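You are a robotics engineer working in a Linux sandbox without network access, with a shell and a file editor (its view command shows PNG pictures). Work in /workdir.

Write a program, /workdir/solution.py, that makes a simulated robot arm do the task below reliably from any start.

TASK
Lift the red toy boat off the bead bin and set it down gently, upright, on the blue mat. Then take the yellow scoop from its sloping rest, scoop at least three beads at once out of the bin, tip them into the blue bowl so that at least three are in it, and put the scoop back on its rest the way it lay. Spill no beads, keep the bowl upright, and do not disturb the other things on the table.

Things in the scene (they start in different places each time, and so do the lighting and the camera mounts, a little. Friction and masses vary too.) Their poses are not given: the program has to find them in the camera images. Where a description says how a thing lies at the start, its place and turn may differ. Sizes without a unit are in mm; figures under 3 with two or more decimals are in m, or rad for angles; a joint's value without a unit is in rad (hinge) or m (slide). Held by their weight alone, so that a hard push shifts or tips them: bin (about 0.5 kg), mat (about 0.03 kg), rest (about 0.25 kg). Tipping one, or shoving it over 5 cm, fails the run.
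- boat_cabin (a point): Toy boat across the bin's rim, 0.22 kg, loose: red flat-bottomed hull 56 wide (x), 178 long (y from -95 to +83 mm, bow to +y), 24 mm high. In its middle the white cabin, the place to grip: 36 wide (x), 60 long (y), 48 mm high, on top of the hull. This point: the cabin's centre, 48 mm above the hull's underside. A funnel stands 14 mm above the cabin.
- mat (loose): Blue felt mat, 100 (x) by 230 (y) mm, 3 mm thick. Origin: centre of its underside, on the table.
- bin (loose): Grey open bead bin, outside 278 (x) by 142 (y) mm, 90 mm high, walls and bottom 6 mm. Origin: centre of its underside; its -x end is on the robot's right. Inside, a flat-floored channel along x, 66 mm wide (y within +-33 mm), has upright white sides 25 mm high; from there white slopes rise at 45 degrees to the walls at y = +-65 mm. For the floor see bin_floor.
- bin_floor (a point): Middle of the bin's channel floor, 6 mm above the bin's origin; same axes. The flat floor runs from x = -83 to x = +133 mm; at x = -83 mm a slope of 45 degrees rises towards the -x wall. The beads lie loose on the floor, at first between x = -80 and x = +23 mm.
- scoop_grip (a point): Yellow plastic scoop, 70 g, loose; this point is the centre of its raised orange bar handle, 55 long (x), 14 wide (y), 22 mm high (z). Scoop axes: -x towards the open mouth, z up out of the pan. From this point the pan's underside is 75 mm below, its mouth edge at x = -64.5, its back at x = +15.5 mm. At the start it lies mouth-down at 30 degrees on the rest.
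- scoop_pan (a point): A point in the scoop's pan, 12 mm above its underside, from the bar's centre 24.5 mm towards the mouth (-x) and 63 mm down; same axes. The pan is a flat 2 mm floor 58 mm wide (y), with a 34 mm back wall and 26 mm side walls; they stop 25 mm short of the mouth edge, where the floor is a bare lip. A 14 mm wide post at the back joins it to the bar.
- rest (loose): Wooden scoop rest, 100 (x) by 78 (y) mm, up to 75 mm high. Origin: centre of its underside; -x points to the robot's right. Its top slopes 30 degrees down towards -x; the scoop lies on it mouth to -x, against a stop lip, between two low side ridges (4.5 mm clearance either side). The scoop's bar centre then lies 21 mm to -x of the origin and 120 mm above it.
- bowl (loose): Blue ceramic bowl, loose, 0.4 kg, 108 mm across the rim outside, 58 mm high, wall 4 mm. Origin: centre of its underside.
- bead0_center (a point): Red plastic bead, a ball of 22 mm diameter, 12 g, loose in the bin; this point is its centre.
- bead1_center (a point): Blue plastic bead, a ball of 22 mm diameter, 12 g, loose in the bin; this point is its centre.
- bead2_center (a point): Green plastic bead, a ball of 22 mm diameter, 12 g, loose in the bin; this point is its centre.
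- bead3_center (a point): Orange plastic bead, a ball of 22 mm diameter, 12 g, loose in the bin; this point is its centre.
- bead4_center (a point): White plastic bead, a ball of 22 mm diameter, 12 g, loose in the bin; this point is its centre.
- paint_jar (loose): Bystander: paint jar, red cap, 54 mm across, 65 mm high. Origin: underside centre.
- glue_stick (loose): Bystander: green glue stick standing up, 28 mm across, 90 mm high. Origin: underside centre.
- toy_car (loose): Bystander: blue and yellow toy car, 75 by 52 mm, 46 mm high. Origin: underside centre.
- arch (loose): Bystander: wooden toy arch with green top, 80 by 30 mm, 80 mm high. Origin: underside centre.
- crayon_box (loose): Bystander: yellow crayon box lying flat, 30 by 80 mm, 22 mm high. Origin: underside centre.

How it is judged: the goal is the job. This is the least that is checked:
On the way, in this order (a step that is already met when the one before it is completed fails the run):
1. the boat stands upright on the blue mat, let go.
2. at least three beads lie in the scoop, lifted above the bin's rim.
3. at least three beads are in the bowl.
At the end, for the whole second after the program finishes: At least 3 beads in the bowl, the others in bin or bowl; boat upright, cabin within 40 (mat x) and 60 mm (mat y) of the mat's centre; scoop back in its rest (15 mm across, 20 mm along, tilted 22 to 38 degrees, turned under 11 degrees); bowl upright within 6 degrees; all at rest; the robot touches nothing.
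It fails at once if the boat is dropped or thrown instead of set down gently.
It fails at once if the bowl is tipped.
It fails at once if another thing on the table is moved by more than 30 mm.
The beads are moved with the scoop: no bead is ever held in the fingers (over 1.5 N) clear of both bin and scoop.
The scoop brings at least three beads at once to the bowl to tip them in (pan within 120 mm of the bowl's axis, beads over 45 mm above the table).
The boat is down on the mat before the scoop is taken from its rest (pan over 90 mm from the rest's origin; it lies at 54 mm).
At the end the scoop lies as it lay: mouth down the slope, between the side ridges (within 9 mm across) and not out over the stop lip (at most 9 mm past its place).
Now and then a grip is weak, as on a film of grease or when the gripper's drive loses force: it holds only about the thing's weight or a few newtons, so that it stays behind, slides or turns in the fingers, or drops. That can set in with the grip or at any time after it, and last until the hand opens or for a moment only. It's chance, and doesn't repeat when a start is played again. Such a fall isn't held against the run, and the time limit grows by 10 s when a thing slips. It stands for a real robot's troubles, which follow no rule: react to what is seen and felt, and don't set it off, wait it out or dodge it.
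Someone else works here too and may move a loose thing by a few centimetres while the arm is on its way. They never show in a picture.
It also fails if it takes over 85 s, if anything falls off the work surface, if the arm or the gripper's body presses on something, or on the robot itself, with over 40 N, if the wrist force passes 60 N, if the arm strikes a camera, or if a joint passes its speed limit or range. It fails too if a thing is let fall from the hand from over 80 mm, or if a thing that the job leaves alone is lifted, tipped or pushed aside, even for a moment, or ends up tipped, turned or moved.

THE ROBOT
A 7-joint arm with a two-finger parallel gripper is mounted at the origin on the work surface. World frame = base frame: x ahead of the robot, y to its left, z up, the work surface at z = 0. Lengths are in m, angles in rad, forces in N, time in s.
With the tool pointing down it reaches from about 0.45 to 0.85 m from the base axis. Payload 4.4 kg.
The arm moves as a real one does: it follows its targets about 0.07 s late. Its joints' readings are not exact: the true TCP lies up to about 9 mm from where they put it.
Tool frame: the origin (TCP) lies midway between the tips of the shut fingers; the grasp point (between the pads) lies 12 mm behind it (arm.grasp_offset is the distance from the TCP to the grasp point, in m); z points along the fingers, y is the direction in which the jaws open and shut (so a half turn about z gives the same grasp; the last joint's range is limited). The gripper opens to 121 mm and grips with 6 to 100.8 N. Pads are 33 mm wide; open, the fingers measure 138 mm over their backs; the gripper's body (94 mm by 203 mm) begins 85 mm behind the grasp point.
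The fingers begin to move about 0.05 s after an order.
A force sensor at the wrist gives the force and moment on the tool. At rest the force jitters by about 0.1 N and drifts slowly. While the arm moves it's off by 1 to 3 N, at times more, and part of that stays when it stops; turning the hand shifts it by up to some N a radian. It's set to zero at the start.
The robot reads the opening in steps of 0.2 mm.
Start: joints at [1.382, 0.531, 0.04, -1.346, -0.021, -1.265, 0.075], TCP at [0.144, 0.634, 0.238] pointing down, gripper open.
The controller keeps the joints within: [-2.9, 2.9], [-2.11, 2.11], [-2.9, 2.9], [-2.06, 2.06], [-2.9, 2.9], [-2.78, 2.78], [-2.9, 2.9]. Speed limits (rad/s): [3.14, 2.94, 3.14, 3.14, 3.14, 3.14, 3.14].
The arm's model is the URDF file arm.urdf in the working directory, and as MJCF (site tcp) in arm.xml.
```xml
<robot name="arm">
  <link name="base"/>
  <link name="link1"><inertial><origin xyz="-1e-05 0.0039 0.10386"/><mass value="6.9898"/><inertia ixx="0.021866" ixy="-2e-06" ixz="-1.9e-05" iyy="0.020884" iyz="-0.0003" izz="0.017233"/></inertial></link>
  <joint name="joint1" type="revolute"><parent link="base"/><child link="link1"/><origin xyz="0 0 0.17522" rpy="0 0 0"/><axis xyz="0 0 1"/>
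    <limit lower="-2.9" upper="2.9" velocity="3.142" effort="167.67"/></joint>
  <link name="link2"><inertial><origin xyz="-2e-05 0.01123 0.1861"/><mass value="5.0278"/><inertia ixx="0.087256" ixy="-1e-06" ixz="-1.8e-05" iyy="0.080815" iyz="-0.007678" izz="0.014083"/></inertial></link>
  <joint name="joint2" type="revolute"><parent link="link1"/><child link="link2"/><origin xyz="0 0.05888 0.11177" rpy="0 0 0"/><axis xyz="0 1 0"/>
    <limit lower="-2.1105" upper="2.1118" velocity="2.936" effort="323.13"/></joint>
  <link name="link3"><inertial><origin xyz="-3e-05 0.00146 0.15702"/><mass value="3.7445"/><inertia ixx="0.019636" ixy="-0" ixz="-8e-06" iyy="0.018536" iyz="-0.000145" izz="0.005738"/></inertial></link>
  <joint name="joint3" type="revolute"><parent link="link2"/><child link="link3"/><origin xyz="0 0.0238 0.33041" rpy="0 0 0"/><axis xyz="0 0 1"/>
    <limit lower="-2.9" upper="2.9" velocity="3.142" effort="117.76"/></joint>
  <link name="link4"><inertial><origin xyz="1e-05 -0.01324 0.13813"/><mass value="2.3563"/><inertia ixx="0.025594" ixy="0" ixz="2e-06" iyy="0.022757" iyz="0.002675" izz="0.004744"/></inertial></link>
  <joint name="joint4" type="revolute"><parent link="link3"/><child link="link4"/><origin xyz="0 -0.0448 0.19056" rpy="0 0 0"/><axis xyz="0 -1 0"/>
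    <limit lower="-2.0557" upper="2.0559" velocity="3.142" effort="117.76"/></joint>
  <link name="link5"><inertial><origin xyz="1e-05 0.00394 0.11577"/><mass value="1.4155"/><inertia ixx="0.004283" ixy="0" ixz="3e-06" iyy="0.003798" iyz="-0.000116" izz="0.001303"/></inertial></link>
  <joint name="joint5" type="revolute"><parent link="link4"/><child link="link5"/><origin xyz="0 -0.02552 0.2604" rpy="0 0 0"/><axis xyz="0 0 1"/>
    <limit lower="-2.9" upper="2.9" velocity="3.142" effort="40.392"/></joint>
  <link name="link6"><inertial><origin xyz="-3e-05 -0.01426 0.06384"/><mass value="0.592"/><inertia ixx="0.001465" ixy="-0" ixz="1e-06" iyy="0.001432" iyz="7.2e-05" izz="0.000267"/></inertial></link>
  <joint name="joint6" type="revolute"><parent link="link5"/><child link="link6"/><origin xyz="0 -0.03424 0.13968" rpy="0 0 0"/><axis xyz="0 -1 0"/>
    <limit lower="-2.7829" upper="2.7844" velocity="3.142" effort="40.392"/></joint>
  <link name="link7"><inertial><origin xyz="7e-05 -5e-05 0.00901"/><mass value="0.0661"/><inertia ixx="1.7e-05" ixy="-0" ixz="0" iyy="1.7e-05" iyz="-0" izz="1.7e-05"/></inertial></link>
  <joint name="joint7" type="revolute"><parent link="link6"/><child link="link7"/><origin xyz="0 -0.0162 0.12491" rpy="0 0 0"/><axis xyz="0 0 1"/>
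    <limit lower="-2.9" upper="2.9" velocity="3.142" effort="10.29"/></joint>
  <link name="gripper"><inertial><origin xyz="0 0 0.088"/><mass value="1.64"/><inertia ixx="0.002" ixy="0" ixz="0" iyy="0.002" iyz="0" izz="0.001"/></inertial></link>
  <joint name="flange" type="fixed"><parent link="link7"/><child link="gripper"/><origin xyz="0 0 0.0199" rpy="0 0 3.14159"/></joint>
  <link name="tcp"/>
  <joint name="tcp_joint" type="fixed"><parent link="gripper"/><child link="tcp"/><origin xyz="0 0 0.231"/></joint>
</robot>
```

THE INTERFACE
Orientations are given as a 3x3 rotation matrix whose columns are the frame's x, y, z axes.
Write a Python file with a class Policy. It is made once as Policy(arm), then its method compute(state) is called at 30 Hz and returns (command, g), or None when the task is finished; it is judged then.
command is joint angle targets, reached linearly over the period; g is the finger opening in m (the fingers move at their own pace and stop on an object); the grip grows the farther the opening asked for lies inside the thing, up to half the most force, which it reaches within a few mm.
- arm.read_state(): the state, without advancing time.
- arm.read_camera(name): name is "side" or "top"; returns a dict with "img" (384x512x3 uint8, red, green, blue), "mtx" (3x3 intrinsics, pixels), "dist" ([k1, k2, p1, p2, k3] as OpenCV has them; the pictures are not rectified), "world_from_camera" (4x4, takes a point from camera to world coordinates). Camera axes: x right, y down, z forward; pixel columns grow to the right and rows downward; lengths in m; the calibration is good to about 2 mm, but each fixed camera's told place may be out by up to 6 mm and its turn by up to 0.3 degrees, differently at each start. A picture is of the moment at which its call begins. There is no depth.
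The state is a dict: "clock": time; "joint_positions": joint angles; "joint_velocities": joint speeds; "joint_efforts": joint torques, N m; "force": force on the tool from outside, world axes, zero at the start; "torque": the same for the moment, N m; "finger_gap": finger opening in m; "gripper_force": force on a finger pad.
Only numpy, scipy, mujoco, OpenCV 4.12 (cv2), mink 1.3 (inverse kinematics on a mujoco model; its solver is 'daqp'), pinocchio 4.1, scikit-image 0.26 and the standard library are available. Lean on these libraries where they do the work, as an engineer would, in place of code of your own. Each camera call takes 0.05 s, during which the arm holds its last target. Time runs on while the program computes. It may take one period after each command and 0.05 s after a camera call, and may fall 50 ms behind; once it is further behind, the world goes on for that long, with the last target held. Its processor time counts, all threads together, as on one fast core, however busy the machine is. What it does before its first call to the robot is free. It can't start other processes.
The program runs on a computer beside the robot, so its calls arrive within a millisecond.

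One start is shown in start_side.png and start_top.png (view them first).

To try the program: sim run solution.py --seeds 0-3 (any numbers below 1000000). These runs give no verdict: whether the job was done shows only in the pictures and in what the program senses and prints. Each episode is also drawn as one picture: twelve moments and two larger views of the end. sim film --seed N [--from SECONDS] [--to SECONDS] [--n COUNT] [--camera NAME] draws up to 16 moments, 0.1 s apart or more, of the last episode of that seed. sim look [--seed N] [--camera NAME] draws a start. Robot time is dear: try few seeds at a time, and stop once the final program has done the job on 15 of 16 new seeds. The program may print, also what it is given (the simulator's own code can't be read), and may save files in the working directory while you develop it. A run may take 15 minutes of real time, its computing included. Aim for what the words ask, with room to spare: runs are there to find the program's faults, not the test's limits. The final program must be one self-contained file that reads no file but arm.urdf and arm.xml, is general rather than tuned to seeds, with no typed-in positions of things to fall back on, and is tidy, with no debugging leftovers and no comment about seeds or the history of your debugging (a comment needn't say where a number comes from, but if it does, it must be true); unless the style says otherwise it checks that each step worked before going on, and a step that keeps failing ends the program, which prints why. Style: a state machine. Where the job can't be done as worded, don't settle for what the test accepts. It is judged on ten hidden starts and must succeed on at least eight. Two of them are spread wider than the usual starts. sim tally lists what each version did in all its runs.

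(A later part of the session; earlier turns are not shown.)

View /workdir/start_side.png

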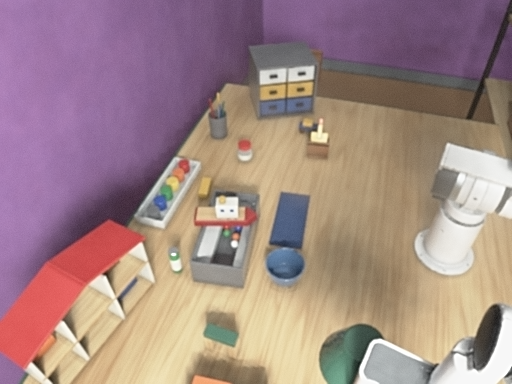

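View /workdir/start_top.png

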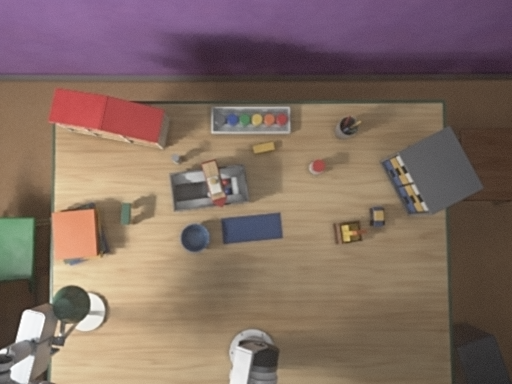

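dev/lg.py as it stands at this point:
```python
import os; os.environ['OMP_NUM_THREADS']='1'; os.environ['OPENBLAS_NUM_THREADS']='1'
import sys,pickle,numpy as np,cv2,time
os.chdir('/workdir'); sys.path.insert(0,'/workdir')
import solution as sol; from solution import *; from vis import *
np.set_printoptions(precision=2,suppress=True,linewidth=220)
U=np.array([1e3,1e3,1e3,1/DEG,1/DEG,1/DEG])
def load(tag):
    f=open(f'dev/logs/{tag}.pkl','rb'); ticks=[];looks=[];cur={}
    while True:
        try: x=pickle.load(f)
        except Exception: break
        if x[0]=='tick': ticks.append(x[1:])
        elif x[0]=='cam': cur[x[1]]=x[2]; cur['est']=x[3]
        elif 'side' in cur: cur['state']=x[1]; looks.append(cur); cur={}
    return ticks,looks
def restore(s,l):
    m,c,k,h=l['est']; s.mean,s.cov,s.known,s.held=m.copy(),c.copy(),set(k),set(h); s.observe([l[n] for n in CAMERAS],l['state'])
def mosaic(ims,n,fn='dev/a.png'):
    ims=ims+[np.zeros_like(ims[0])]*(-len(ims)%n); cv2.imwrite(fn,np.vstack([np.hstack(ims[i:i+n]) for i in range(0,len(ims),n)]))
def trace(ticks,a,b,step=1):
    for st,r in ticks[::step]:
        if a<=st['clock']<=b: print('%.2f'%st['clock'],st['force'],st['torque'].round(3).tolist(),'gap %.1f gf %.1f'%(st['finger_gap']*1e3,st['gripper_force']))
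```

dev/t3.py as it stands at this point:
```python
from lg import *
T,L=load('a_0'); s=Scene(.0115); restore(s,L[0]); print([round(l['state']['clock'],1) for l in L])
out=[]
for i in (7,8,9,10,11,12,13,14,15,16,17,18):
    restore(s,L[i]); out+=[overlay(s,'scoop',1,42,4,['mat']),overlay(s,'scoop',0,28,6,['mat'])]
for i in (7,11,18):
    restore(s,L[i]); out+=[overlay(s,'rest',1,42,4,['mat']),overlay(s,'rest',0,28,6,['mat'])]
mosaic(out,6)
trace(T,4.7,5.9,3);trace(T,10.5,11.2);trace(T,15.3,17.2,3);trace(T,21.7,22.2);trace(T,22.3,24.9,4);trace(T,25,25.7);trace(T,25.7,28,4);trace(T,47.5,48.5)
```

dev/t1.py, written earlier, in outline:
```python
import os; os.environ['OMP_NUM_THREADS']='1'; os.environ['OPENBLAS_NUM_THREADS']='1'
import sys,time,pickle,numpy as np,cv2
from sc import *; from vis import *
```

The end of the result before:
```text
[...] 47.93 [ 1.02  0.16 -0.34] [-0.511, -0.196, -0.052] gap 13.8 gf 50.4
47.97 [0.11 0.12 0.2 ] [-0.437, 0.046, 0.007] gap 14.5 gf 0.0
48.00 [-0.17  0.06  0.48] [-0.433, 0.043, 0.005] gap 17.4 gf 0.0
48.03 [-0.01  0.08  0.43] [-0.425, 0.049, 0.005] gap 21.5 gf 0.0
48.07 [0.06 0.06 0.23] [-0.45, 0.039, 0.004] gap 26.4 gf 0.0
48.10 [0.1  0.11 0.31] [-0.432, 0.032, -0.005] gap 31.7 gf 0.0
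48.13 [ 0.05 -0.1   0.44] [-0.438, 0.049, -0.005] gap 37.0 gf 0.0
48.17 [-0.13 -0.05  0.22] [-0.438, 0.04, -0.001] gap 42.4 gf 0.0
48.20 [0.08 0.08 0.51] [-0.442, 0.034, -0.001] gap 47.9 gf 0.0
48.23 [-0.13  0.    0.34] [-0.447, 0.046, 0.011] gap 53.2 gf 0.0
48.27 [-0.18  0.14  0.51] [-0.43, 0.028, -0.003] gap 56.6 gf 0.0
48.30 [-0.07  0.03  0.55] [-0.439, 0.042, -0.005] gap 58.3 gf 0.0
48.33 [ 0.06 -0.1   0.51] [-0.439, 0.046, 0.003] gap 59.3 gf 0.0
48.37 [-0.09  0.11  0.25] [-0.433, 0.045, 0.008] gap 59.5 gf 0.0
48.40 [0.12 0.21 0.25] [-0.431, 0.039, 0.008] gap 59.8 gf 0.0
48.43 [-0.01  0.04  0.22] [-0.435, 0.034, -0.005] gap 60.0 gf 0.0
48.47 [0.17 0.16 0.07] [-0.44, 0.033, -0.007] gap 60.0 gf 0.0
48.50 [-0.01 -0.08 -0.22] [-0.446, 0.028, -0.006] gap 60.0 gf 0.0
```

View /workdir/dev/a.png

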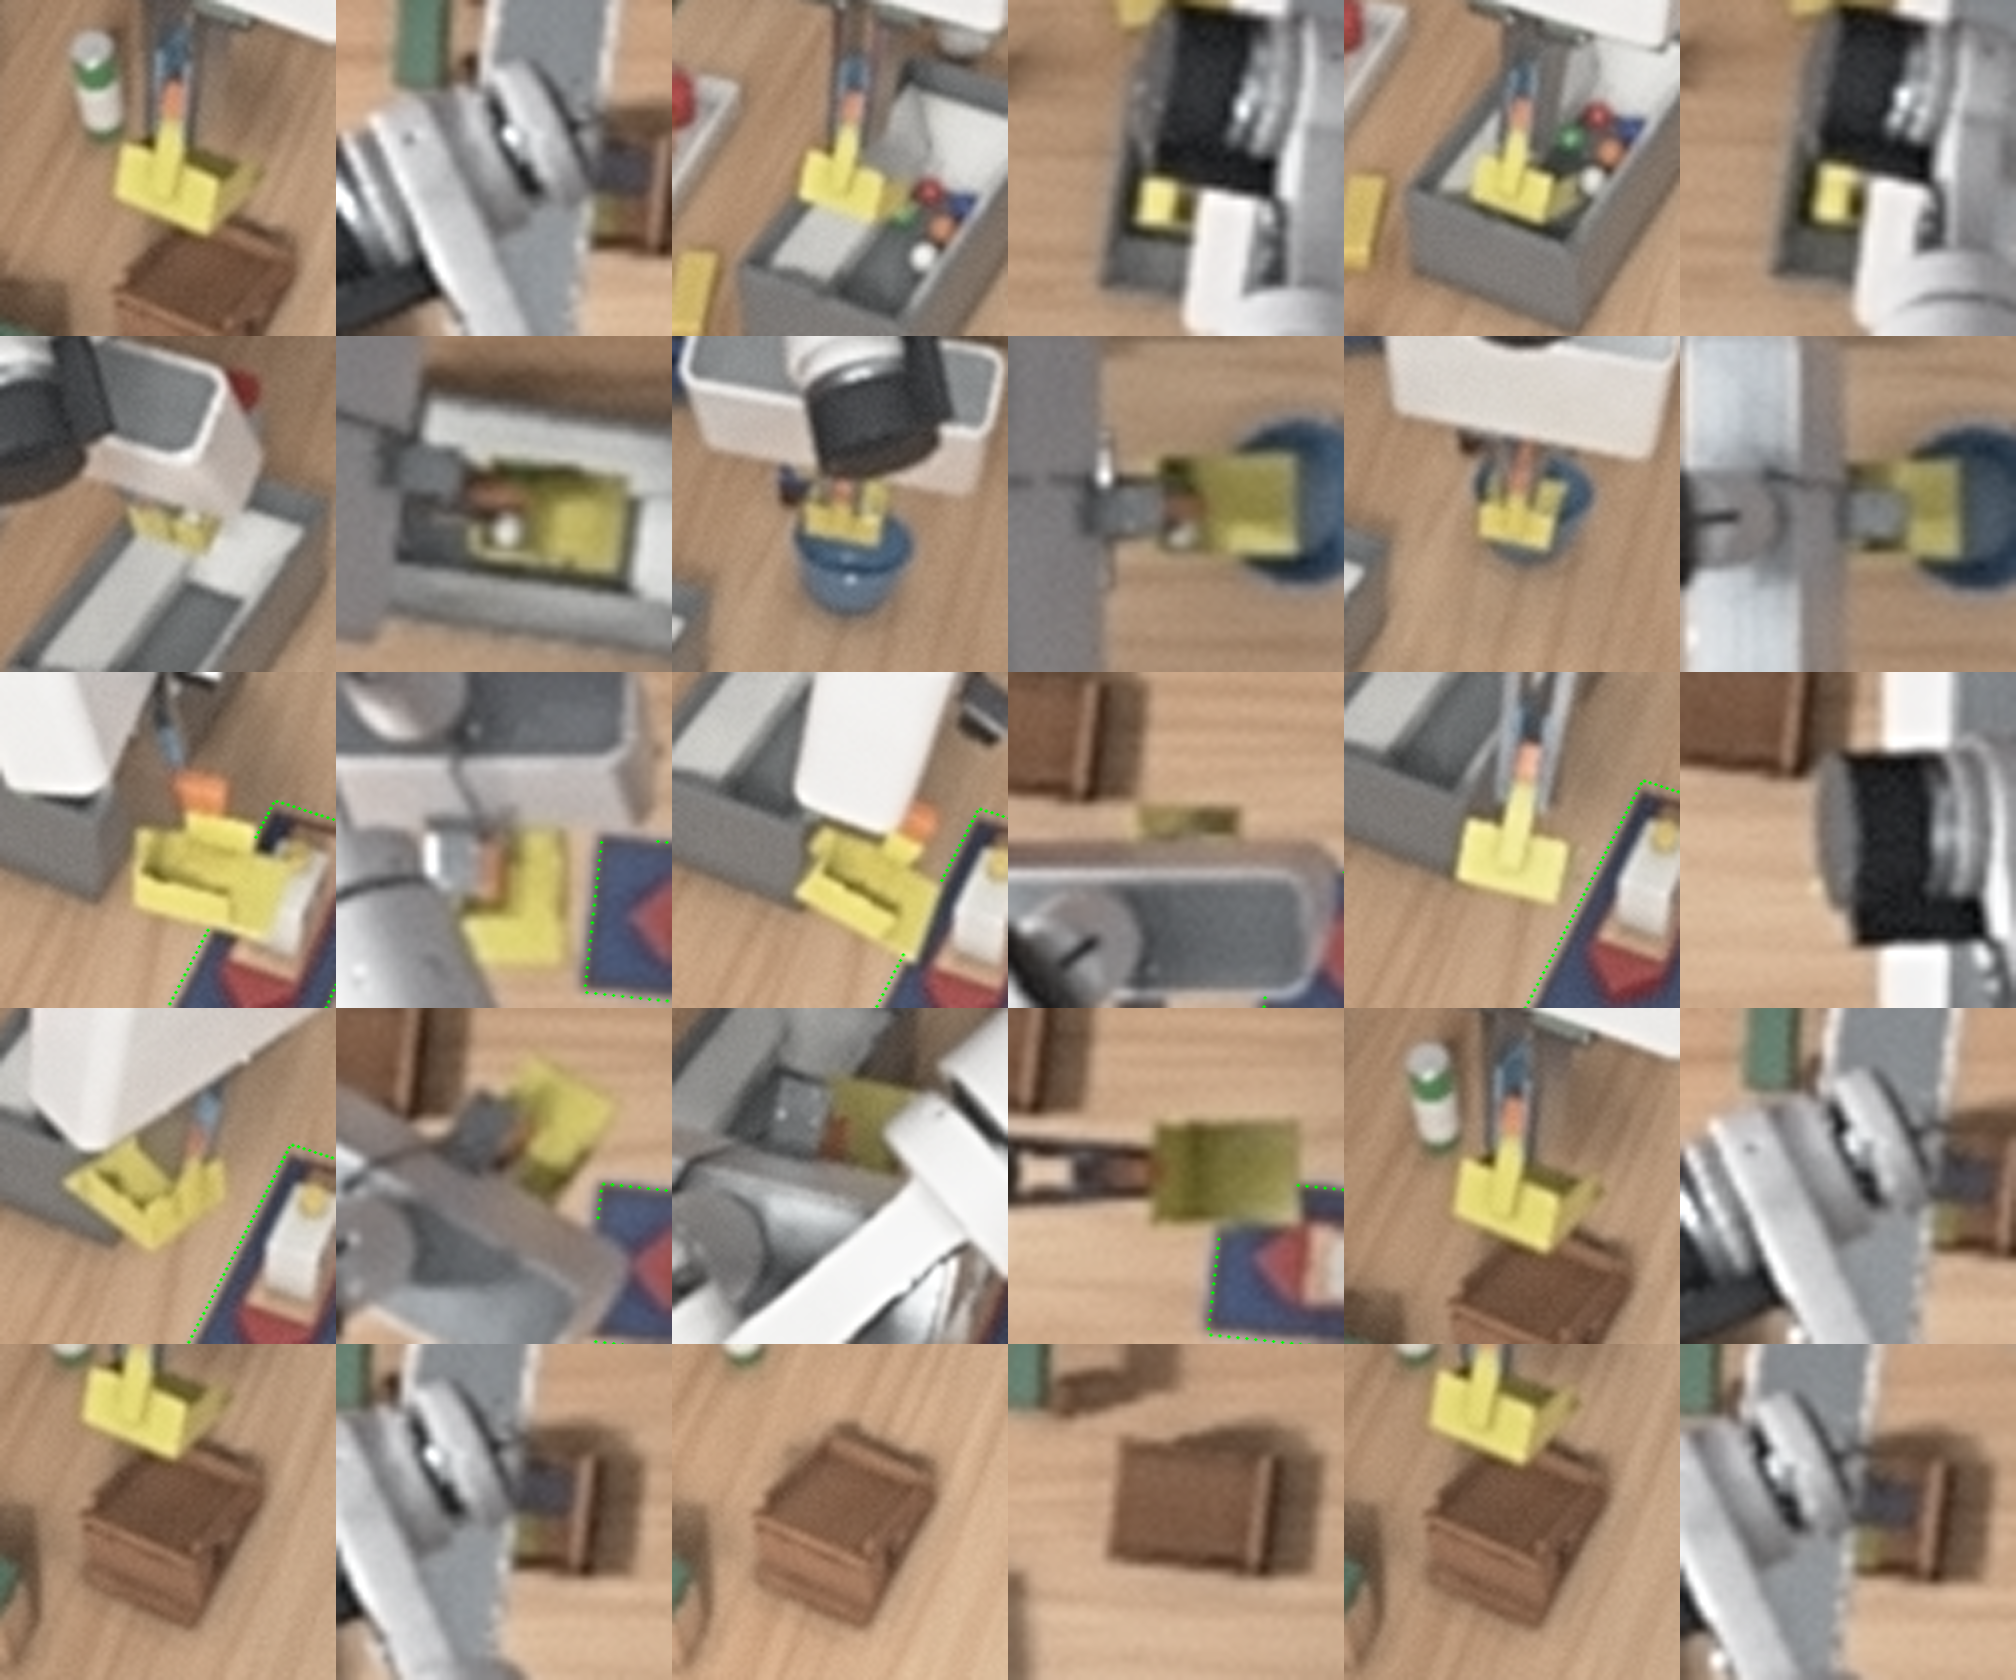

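```bash
cd /workdir/dev; cat >> vis.py <<'E'
def wire(sc,name,cam,h=30,S=10,names=None):
    import sys; sol=sys.modules[type(sc).__module__]
    from scipy.spatial import ConvexHull
    p=sc.pictures[cam]; sc.arrange()
    c=sol.apply(sc[name],np.vstack([k for _,k in sol.SHAPES[name]]).mean(0))
    u=p.project(c[None])[0]; x0,y0=int(u[0])-h,int(u[1])-h
    im=cv2.copyMakeBorder(p.shot['img'][...,::-1],250,250,250,250,cv2.BORDER_CONSTANT)[y0+250:y0+250+2*h,x0+250:x0+250+2*h]
    im=cv2.resize(im,None,fx=S,fy=S,interpolation=cv2.INTER_LANCZOS4)
    for n in ([name] if names is None else names):
      for _,k in sol.SHAPES[n]:
        H=ConvexHull(k); W=sol.apply(sc[n],k)
        for f,(sx,nb) in enumerate(zip(H.simplices,H.neighbors)):
          for j in range(3):
            if nb[j]>f and H.equations[f,:3]@H.equations[nb[j],:3]<.9:
              a,b=np.delete(sx,j); P=np.linspace(W[a],W[b],int(np.linalg.norm(W[a]-W[b])/.003)+2)
              _,fr=sc.cast(p,P)
              for u in p.project(P)[fr<.002]: cv2.circle(im,tuple(np.round(((u-[x0,y0]+.5)*S-.5)*8).astype(int)),8,(255,0,0) if n!='rest' else (255,255,0),-1,cv2.LINE_AA,3)
    return im
E
cat > t3.py <<'E'
from lg import *
T,L=load('a_0'); s=Scene(.0115)
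out=[]
for i,c in ((13,1),(14,1),(15,1),(16,1),(17,0),(5,1),(6,1),(7,1)):
    restore(s,L[i]); s.fit(['housing']); out+=[wire(s,'scoop',c,27,9)]
for i,c in ((11,1),(11,0)):
    restore(s,L[i]); out+=[wire(s,'rest',c,27,9),wire(s,'rest',c,27,9,[])]
mosaic(out,4)
E
python t3.py
```

View /workdir/dev/a.png

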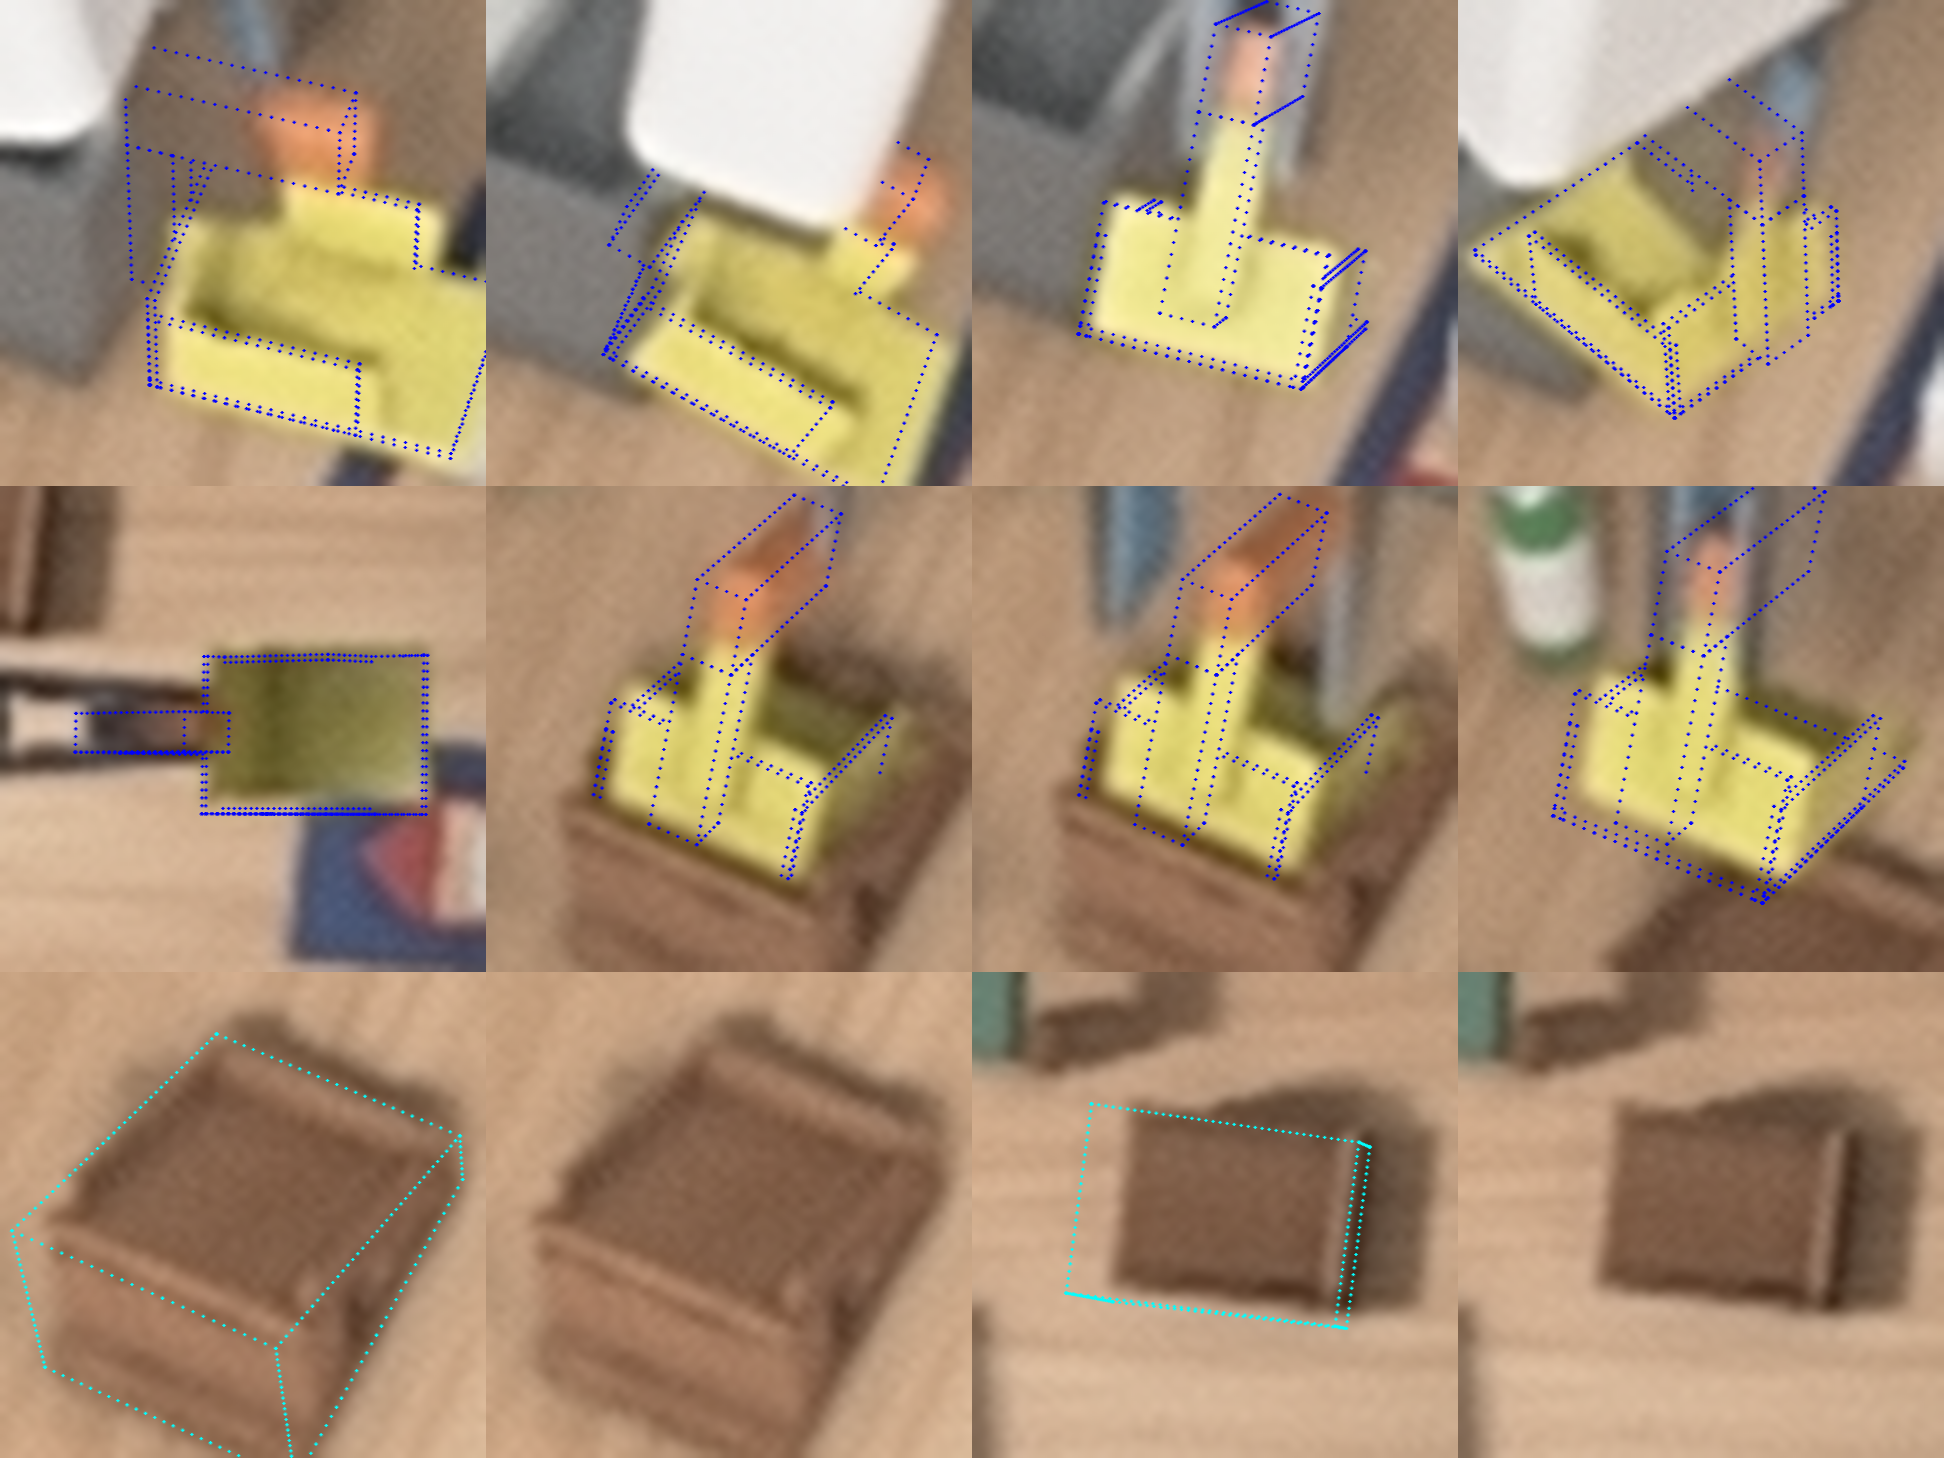

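```bash
cd /workdir/dev; cat > t4.py <<'E'
from t1 import *
from scipy.ndimage import map_coordinates as mc
import matplotlib
E
cat > t4.py <<'E'
from t1 import *
from scipy.ndimage import map_coordinates as mc
np.set_printoptions(precision=2)
off=np.arange(-6,6.01,.25); prof={}
for i in range(12):
    d=pickle.load(open(f'dev/starts/s{i}.pkl','rb')); s=Scene(.0115)
    s.observe([d[n][0] for n in CAMERAS],d['state']); survey(s)
    for c,p in enumerate(s.pictures):
        e=s.outline('mat',p); im=p.shot['img'].astype(np.float32); Y=cv2.cvtColor(im,cv2.COLOR_RGB2YCrCb)
        P=e.pixels[:,None]+off[:,None]*e.normals[:,None]; res={}
        for n,ch in (('Y',Y[...,0]),('Cr',Y[...,1]),('Cb',Y[...,2])):
            v=mc(ch,[P[...,1],P[...,0]],order=3); v=(v-v[:,:4].mean(1,keepdims=True))/(v[:,-4:].mean(1,keepdims=True)-v[:,:4].mean(1,keepdims=True))
            pos=6.125-v.sum(1)*.25
            A=np.c_[e.normals,np.ones(len(pos))]; w=np.ones(len(pos))
            for _ in range(8): x=np.linalg.lstsq(A*w[:,None],pos*w,rcond=None)[0]; w=1/(1+((pos-A@x)/.4)**2)
            res[n]=x
            if c==0: prof.setdefault(n,[]).append(np.median(v[e.normals[:,0]>.9],0))
        print(i,c,e.pixels.mean(0).round(),'Y',res['Y'],'Cr-Y',res['Cr']-res['Y'],'Cb-Y',res['Cb']-res['Y'])
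for n in prof: print(n,np.mean(prof[n],0)[::2])
E
python t4.py
```

```text
0 0 [222. 233.] Y [-1.26 -0.88  0.1 ] Cr-Y [ 0.01  0.06 -0.44] Cb-Y [-0.02  0.06 -0.34]
0 1 [287. 260.] Y [0.04 2.22 0.08] Cr-Y [ 0.13 -0.31 -0.4 ] Cb-Y [ 0.11 -0.29 -0.28]
1 0 [263. 234.] Y [ 0.89 -1.13 -0.08] Cr-Y [ 0.08  0.56 -0.27] Cb-Y [ 0.1   0.47 -0.14]
1 1 [299. 217.] Y [-0.11  1.56  0.09] Cr-Y [ 0.5  -0.57 -0.47] Cb-Y [ 0.43 -0.6  -0.32]
2 0 [245. 223.] Y [ 1.29  2.23 -0.56] Cr-Y [ 0.37 -0.48  0.24] Cb-Y [ 0.34 -0.4   0.3 ]
2 1 [284. 236.] Y [ 2.88 -0.74 -0.35] Cr-Y [-0.54 -0.03 -0.19] Cb-Y [-0.56  0.01 -0.03]
3 0 [270. 222.] Y [ 2.03 -1.67  0.08] Cr-Y [-0.23  0.38 -0.45] Cb-Y [-0.24  0.38 -0.31]
3 1 [288. 230.] Y [-1.13 -1.69 -0.03] Cr-Y [-0.17  0.01 -0.46] Cb-Y [-0.15  0.05 -0.28]
4 0 [241. 228.] Y [1.93 0.98 0.1 ] Cr-Y [-0.33  0.2  -0.42] Cb-Y [-0.37  0.2  -0.3 ]
4 1 [277. 245.] Y [ 2.33 -0.57 -0.35] Cr-Y [-0.38 -0.08 -0.12] Cb-Y [-0.35 -0.11 -0.04]
5 0 [210. 232.] Y [-0.37  3.3  -1.58] Cr-Y [ 1.32 -1.85  1.14] Cb-Y [ 1.31 -1.84  1.26]
5 1 [285. 274.] Y [1.68 1.89 0.01] Cr-Y [-0.75 -0.56 -0.51] Cb-Y [-0.61 -0.52 -0.32]
6 0 [253. 239.] Y [ 1.15 -0.84  0.26] Cr-Y [-0.19  0.08 -0.52] Cb-Y [-0.24  0.08 -0.44]
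6 1 [296. 241.] Y [0.52 0.73 0.28] Cr-Y [-0.08 -0.03 -0.51] Cb-Y [-0.04 -0.06 -0.36]
7 0 [228. 240.] Y [ 1.95 -1.09 -0.03] Cr-Y [-0.29 -0.01 -0.36] Cb-Y [-0.29  0.02 -0.22]
7 1 [296. 252.] Y [-1.19 -1.65 -0.02] Cr-Y [ 0.17 -0.08 -0.43] Cb-Y [ 0.13  0.08 -0.29]
8 0 [272. 237.] Y [-1.15 -1.57  0.12] Cr-Y [-0.11  0.01 -0.41] Cb-Y [-0.1   0.   -0.28]
8 1 [308. 213.] Y [-1.73  1.31  0.07] Cr-Y [ 0.02 -0.19 -0.32] Cb-Y [ 0.03 -0.19 -0.19]
9 0 [287. 231.] Y [-2.48  5.08 -3.5 ] Cr-Y [ 0.92 -3.48  2.96] Cb-Y [-2.14 -3.69  3.07]
9 1 [306. 203.] Y [ 2.08  4.04 -1.45] Cr-Y [-1.03 -1.76  0.89] Cb-Y [-1.05 -1.82  1.06]
10 0 [263. 229.] Y [ 1.15 -0.84  0.07] Cr-Y [-0.19 -0.11 -0.31] Cb-Y [-0.17 -0.1  -0.22]
10 1 [303. 225.] Y [-0.18  0.9   0.01] Cr-Y [-0.32 -0.14 -0.29] Cb-Y [-0.28 -0.15 -0.19]
11 0 [235. 230.] Y [-1.25  0.76  0.08] Cr-Y [-0.04 -0.19 -0.4 ] Cb-Y [-0.06 -0.2  -0.27]
11 1 [281. 244.] Y [-1.14  1.66  0.19] Cr-Y [-0.12 -0.22 -0.65] Cb-Y [-0.04 -0.2  -0.38]
Y [ 0.   -0.   -0.   -0.01 -0.02 -0.03 -0.02  0.01  0.06  0.12  0.18  0.25  0.32  0.42  0.54  0.69  0.83  0.92  0.97  1.    1.    1.    1.    1.    1.  ]
Cr [-0.    0.    0.01  0.02  0.04  0.07  0.1   0.14  0.19  0.25  0.32  0.39  0.47  0.55  0.63  0.7   0.77  0.83  0.88  0.92  0.95  0.98  0.99  1.    1.  ]
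Cb [-0.    0.    0.01  0.02  0.04  0.06  0.09  0.14  0.18  0.24  0.3   0.38  0.46  0.54  0.62  0.69  0.76  0.82  0.88  0.92  0.95  0.97  0.99  1.    1.  ]
```

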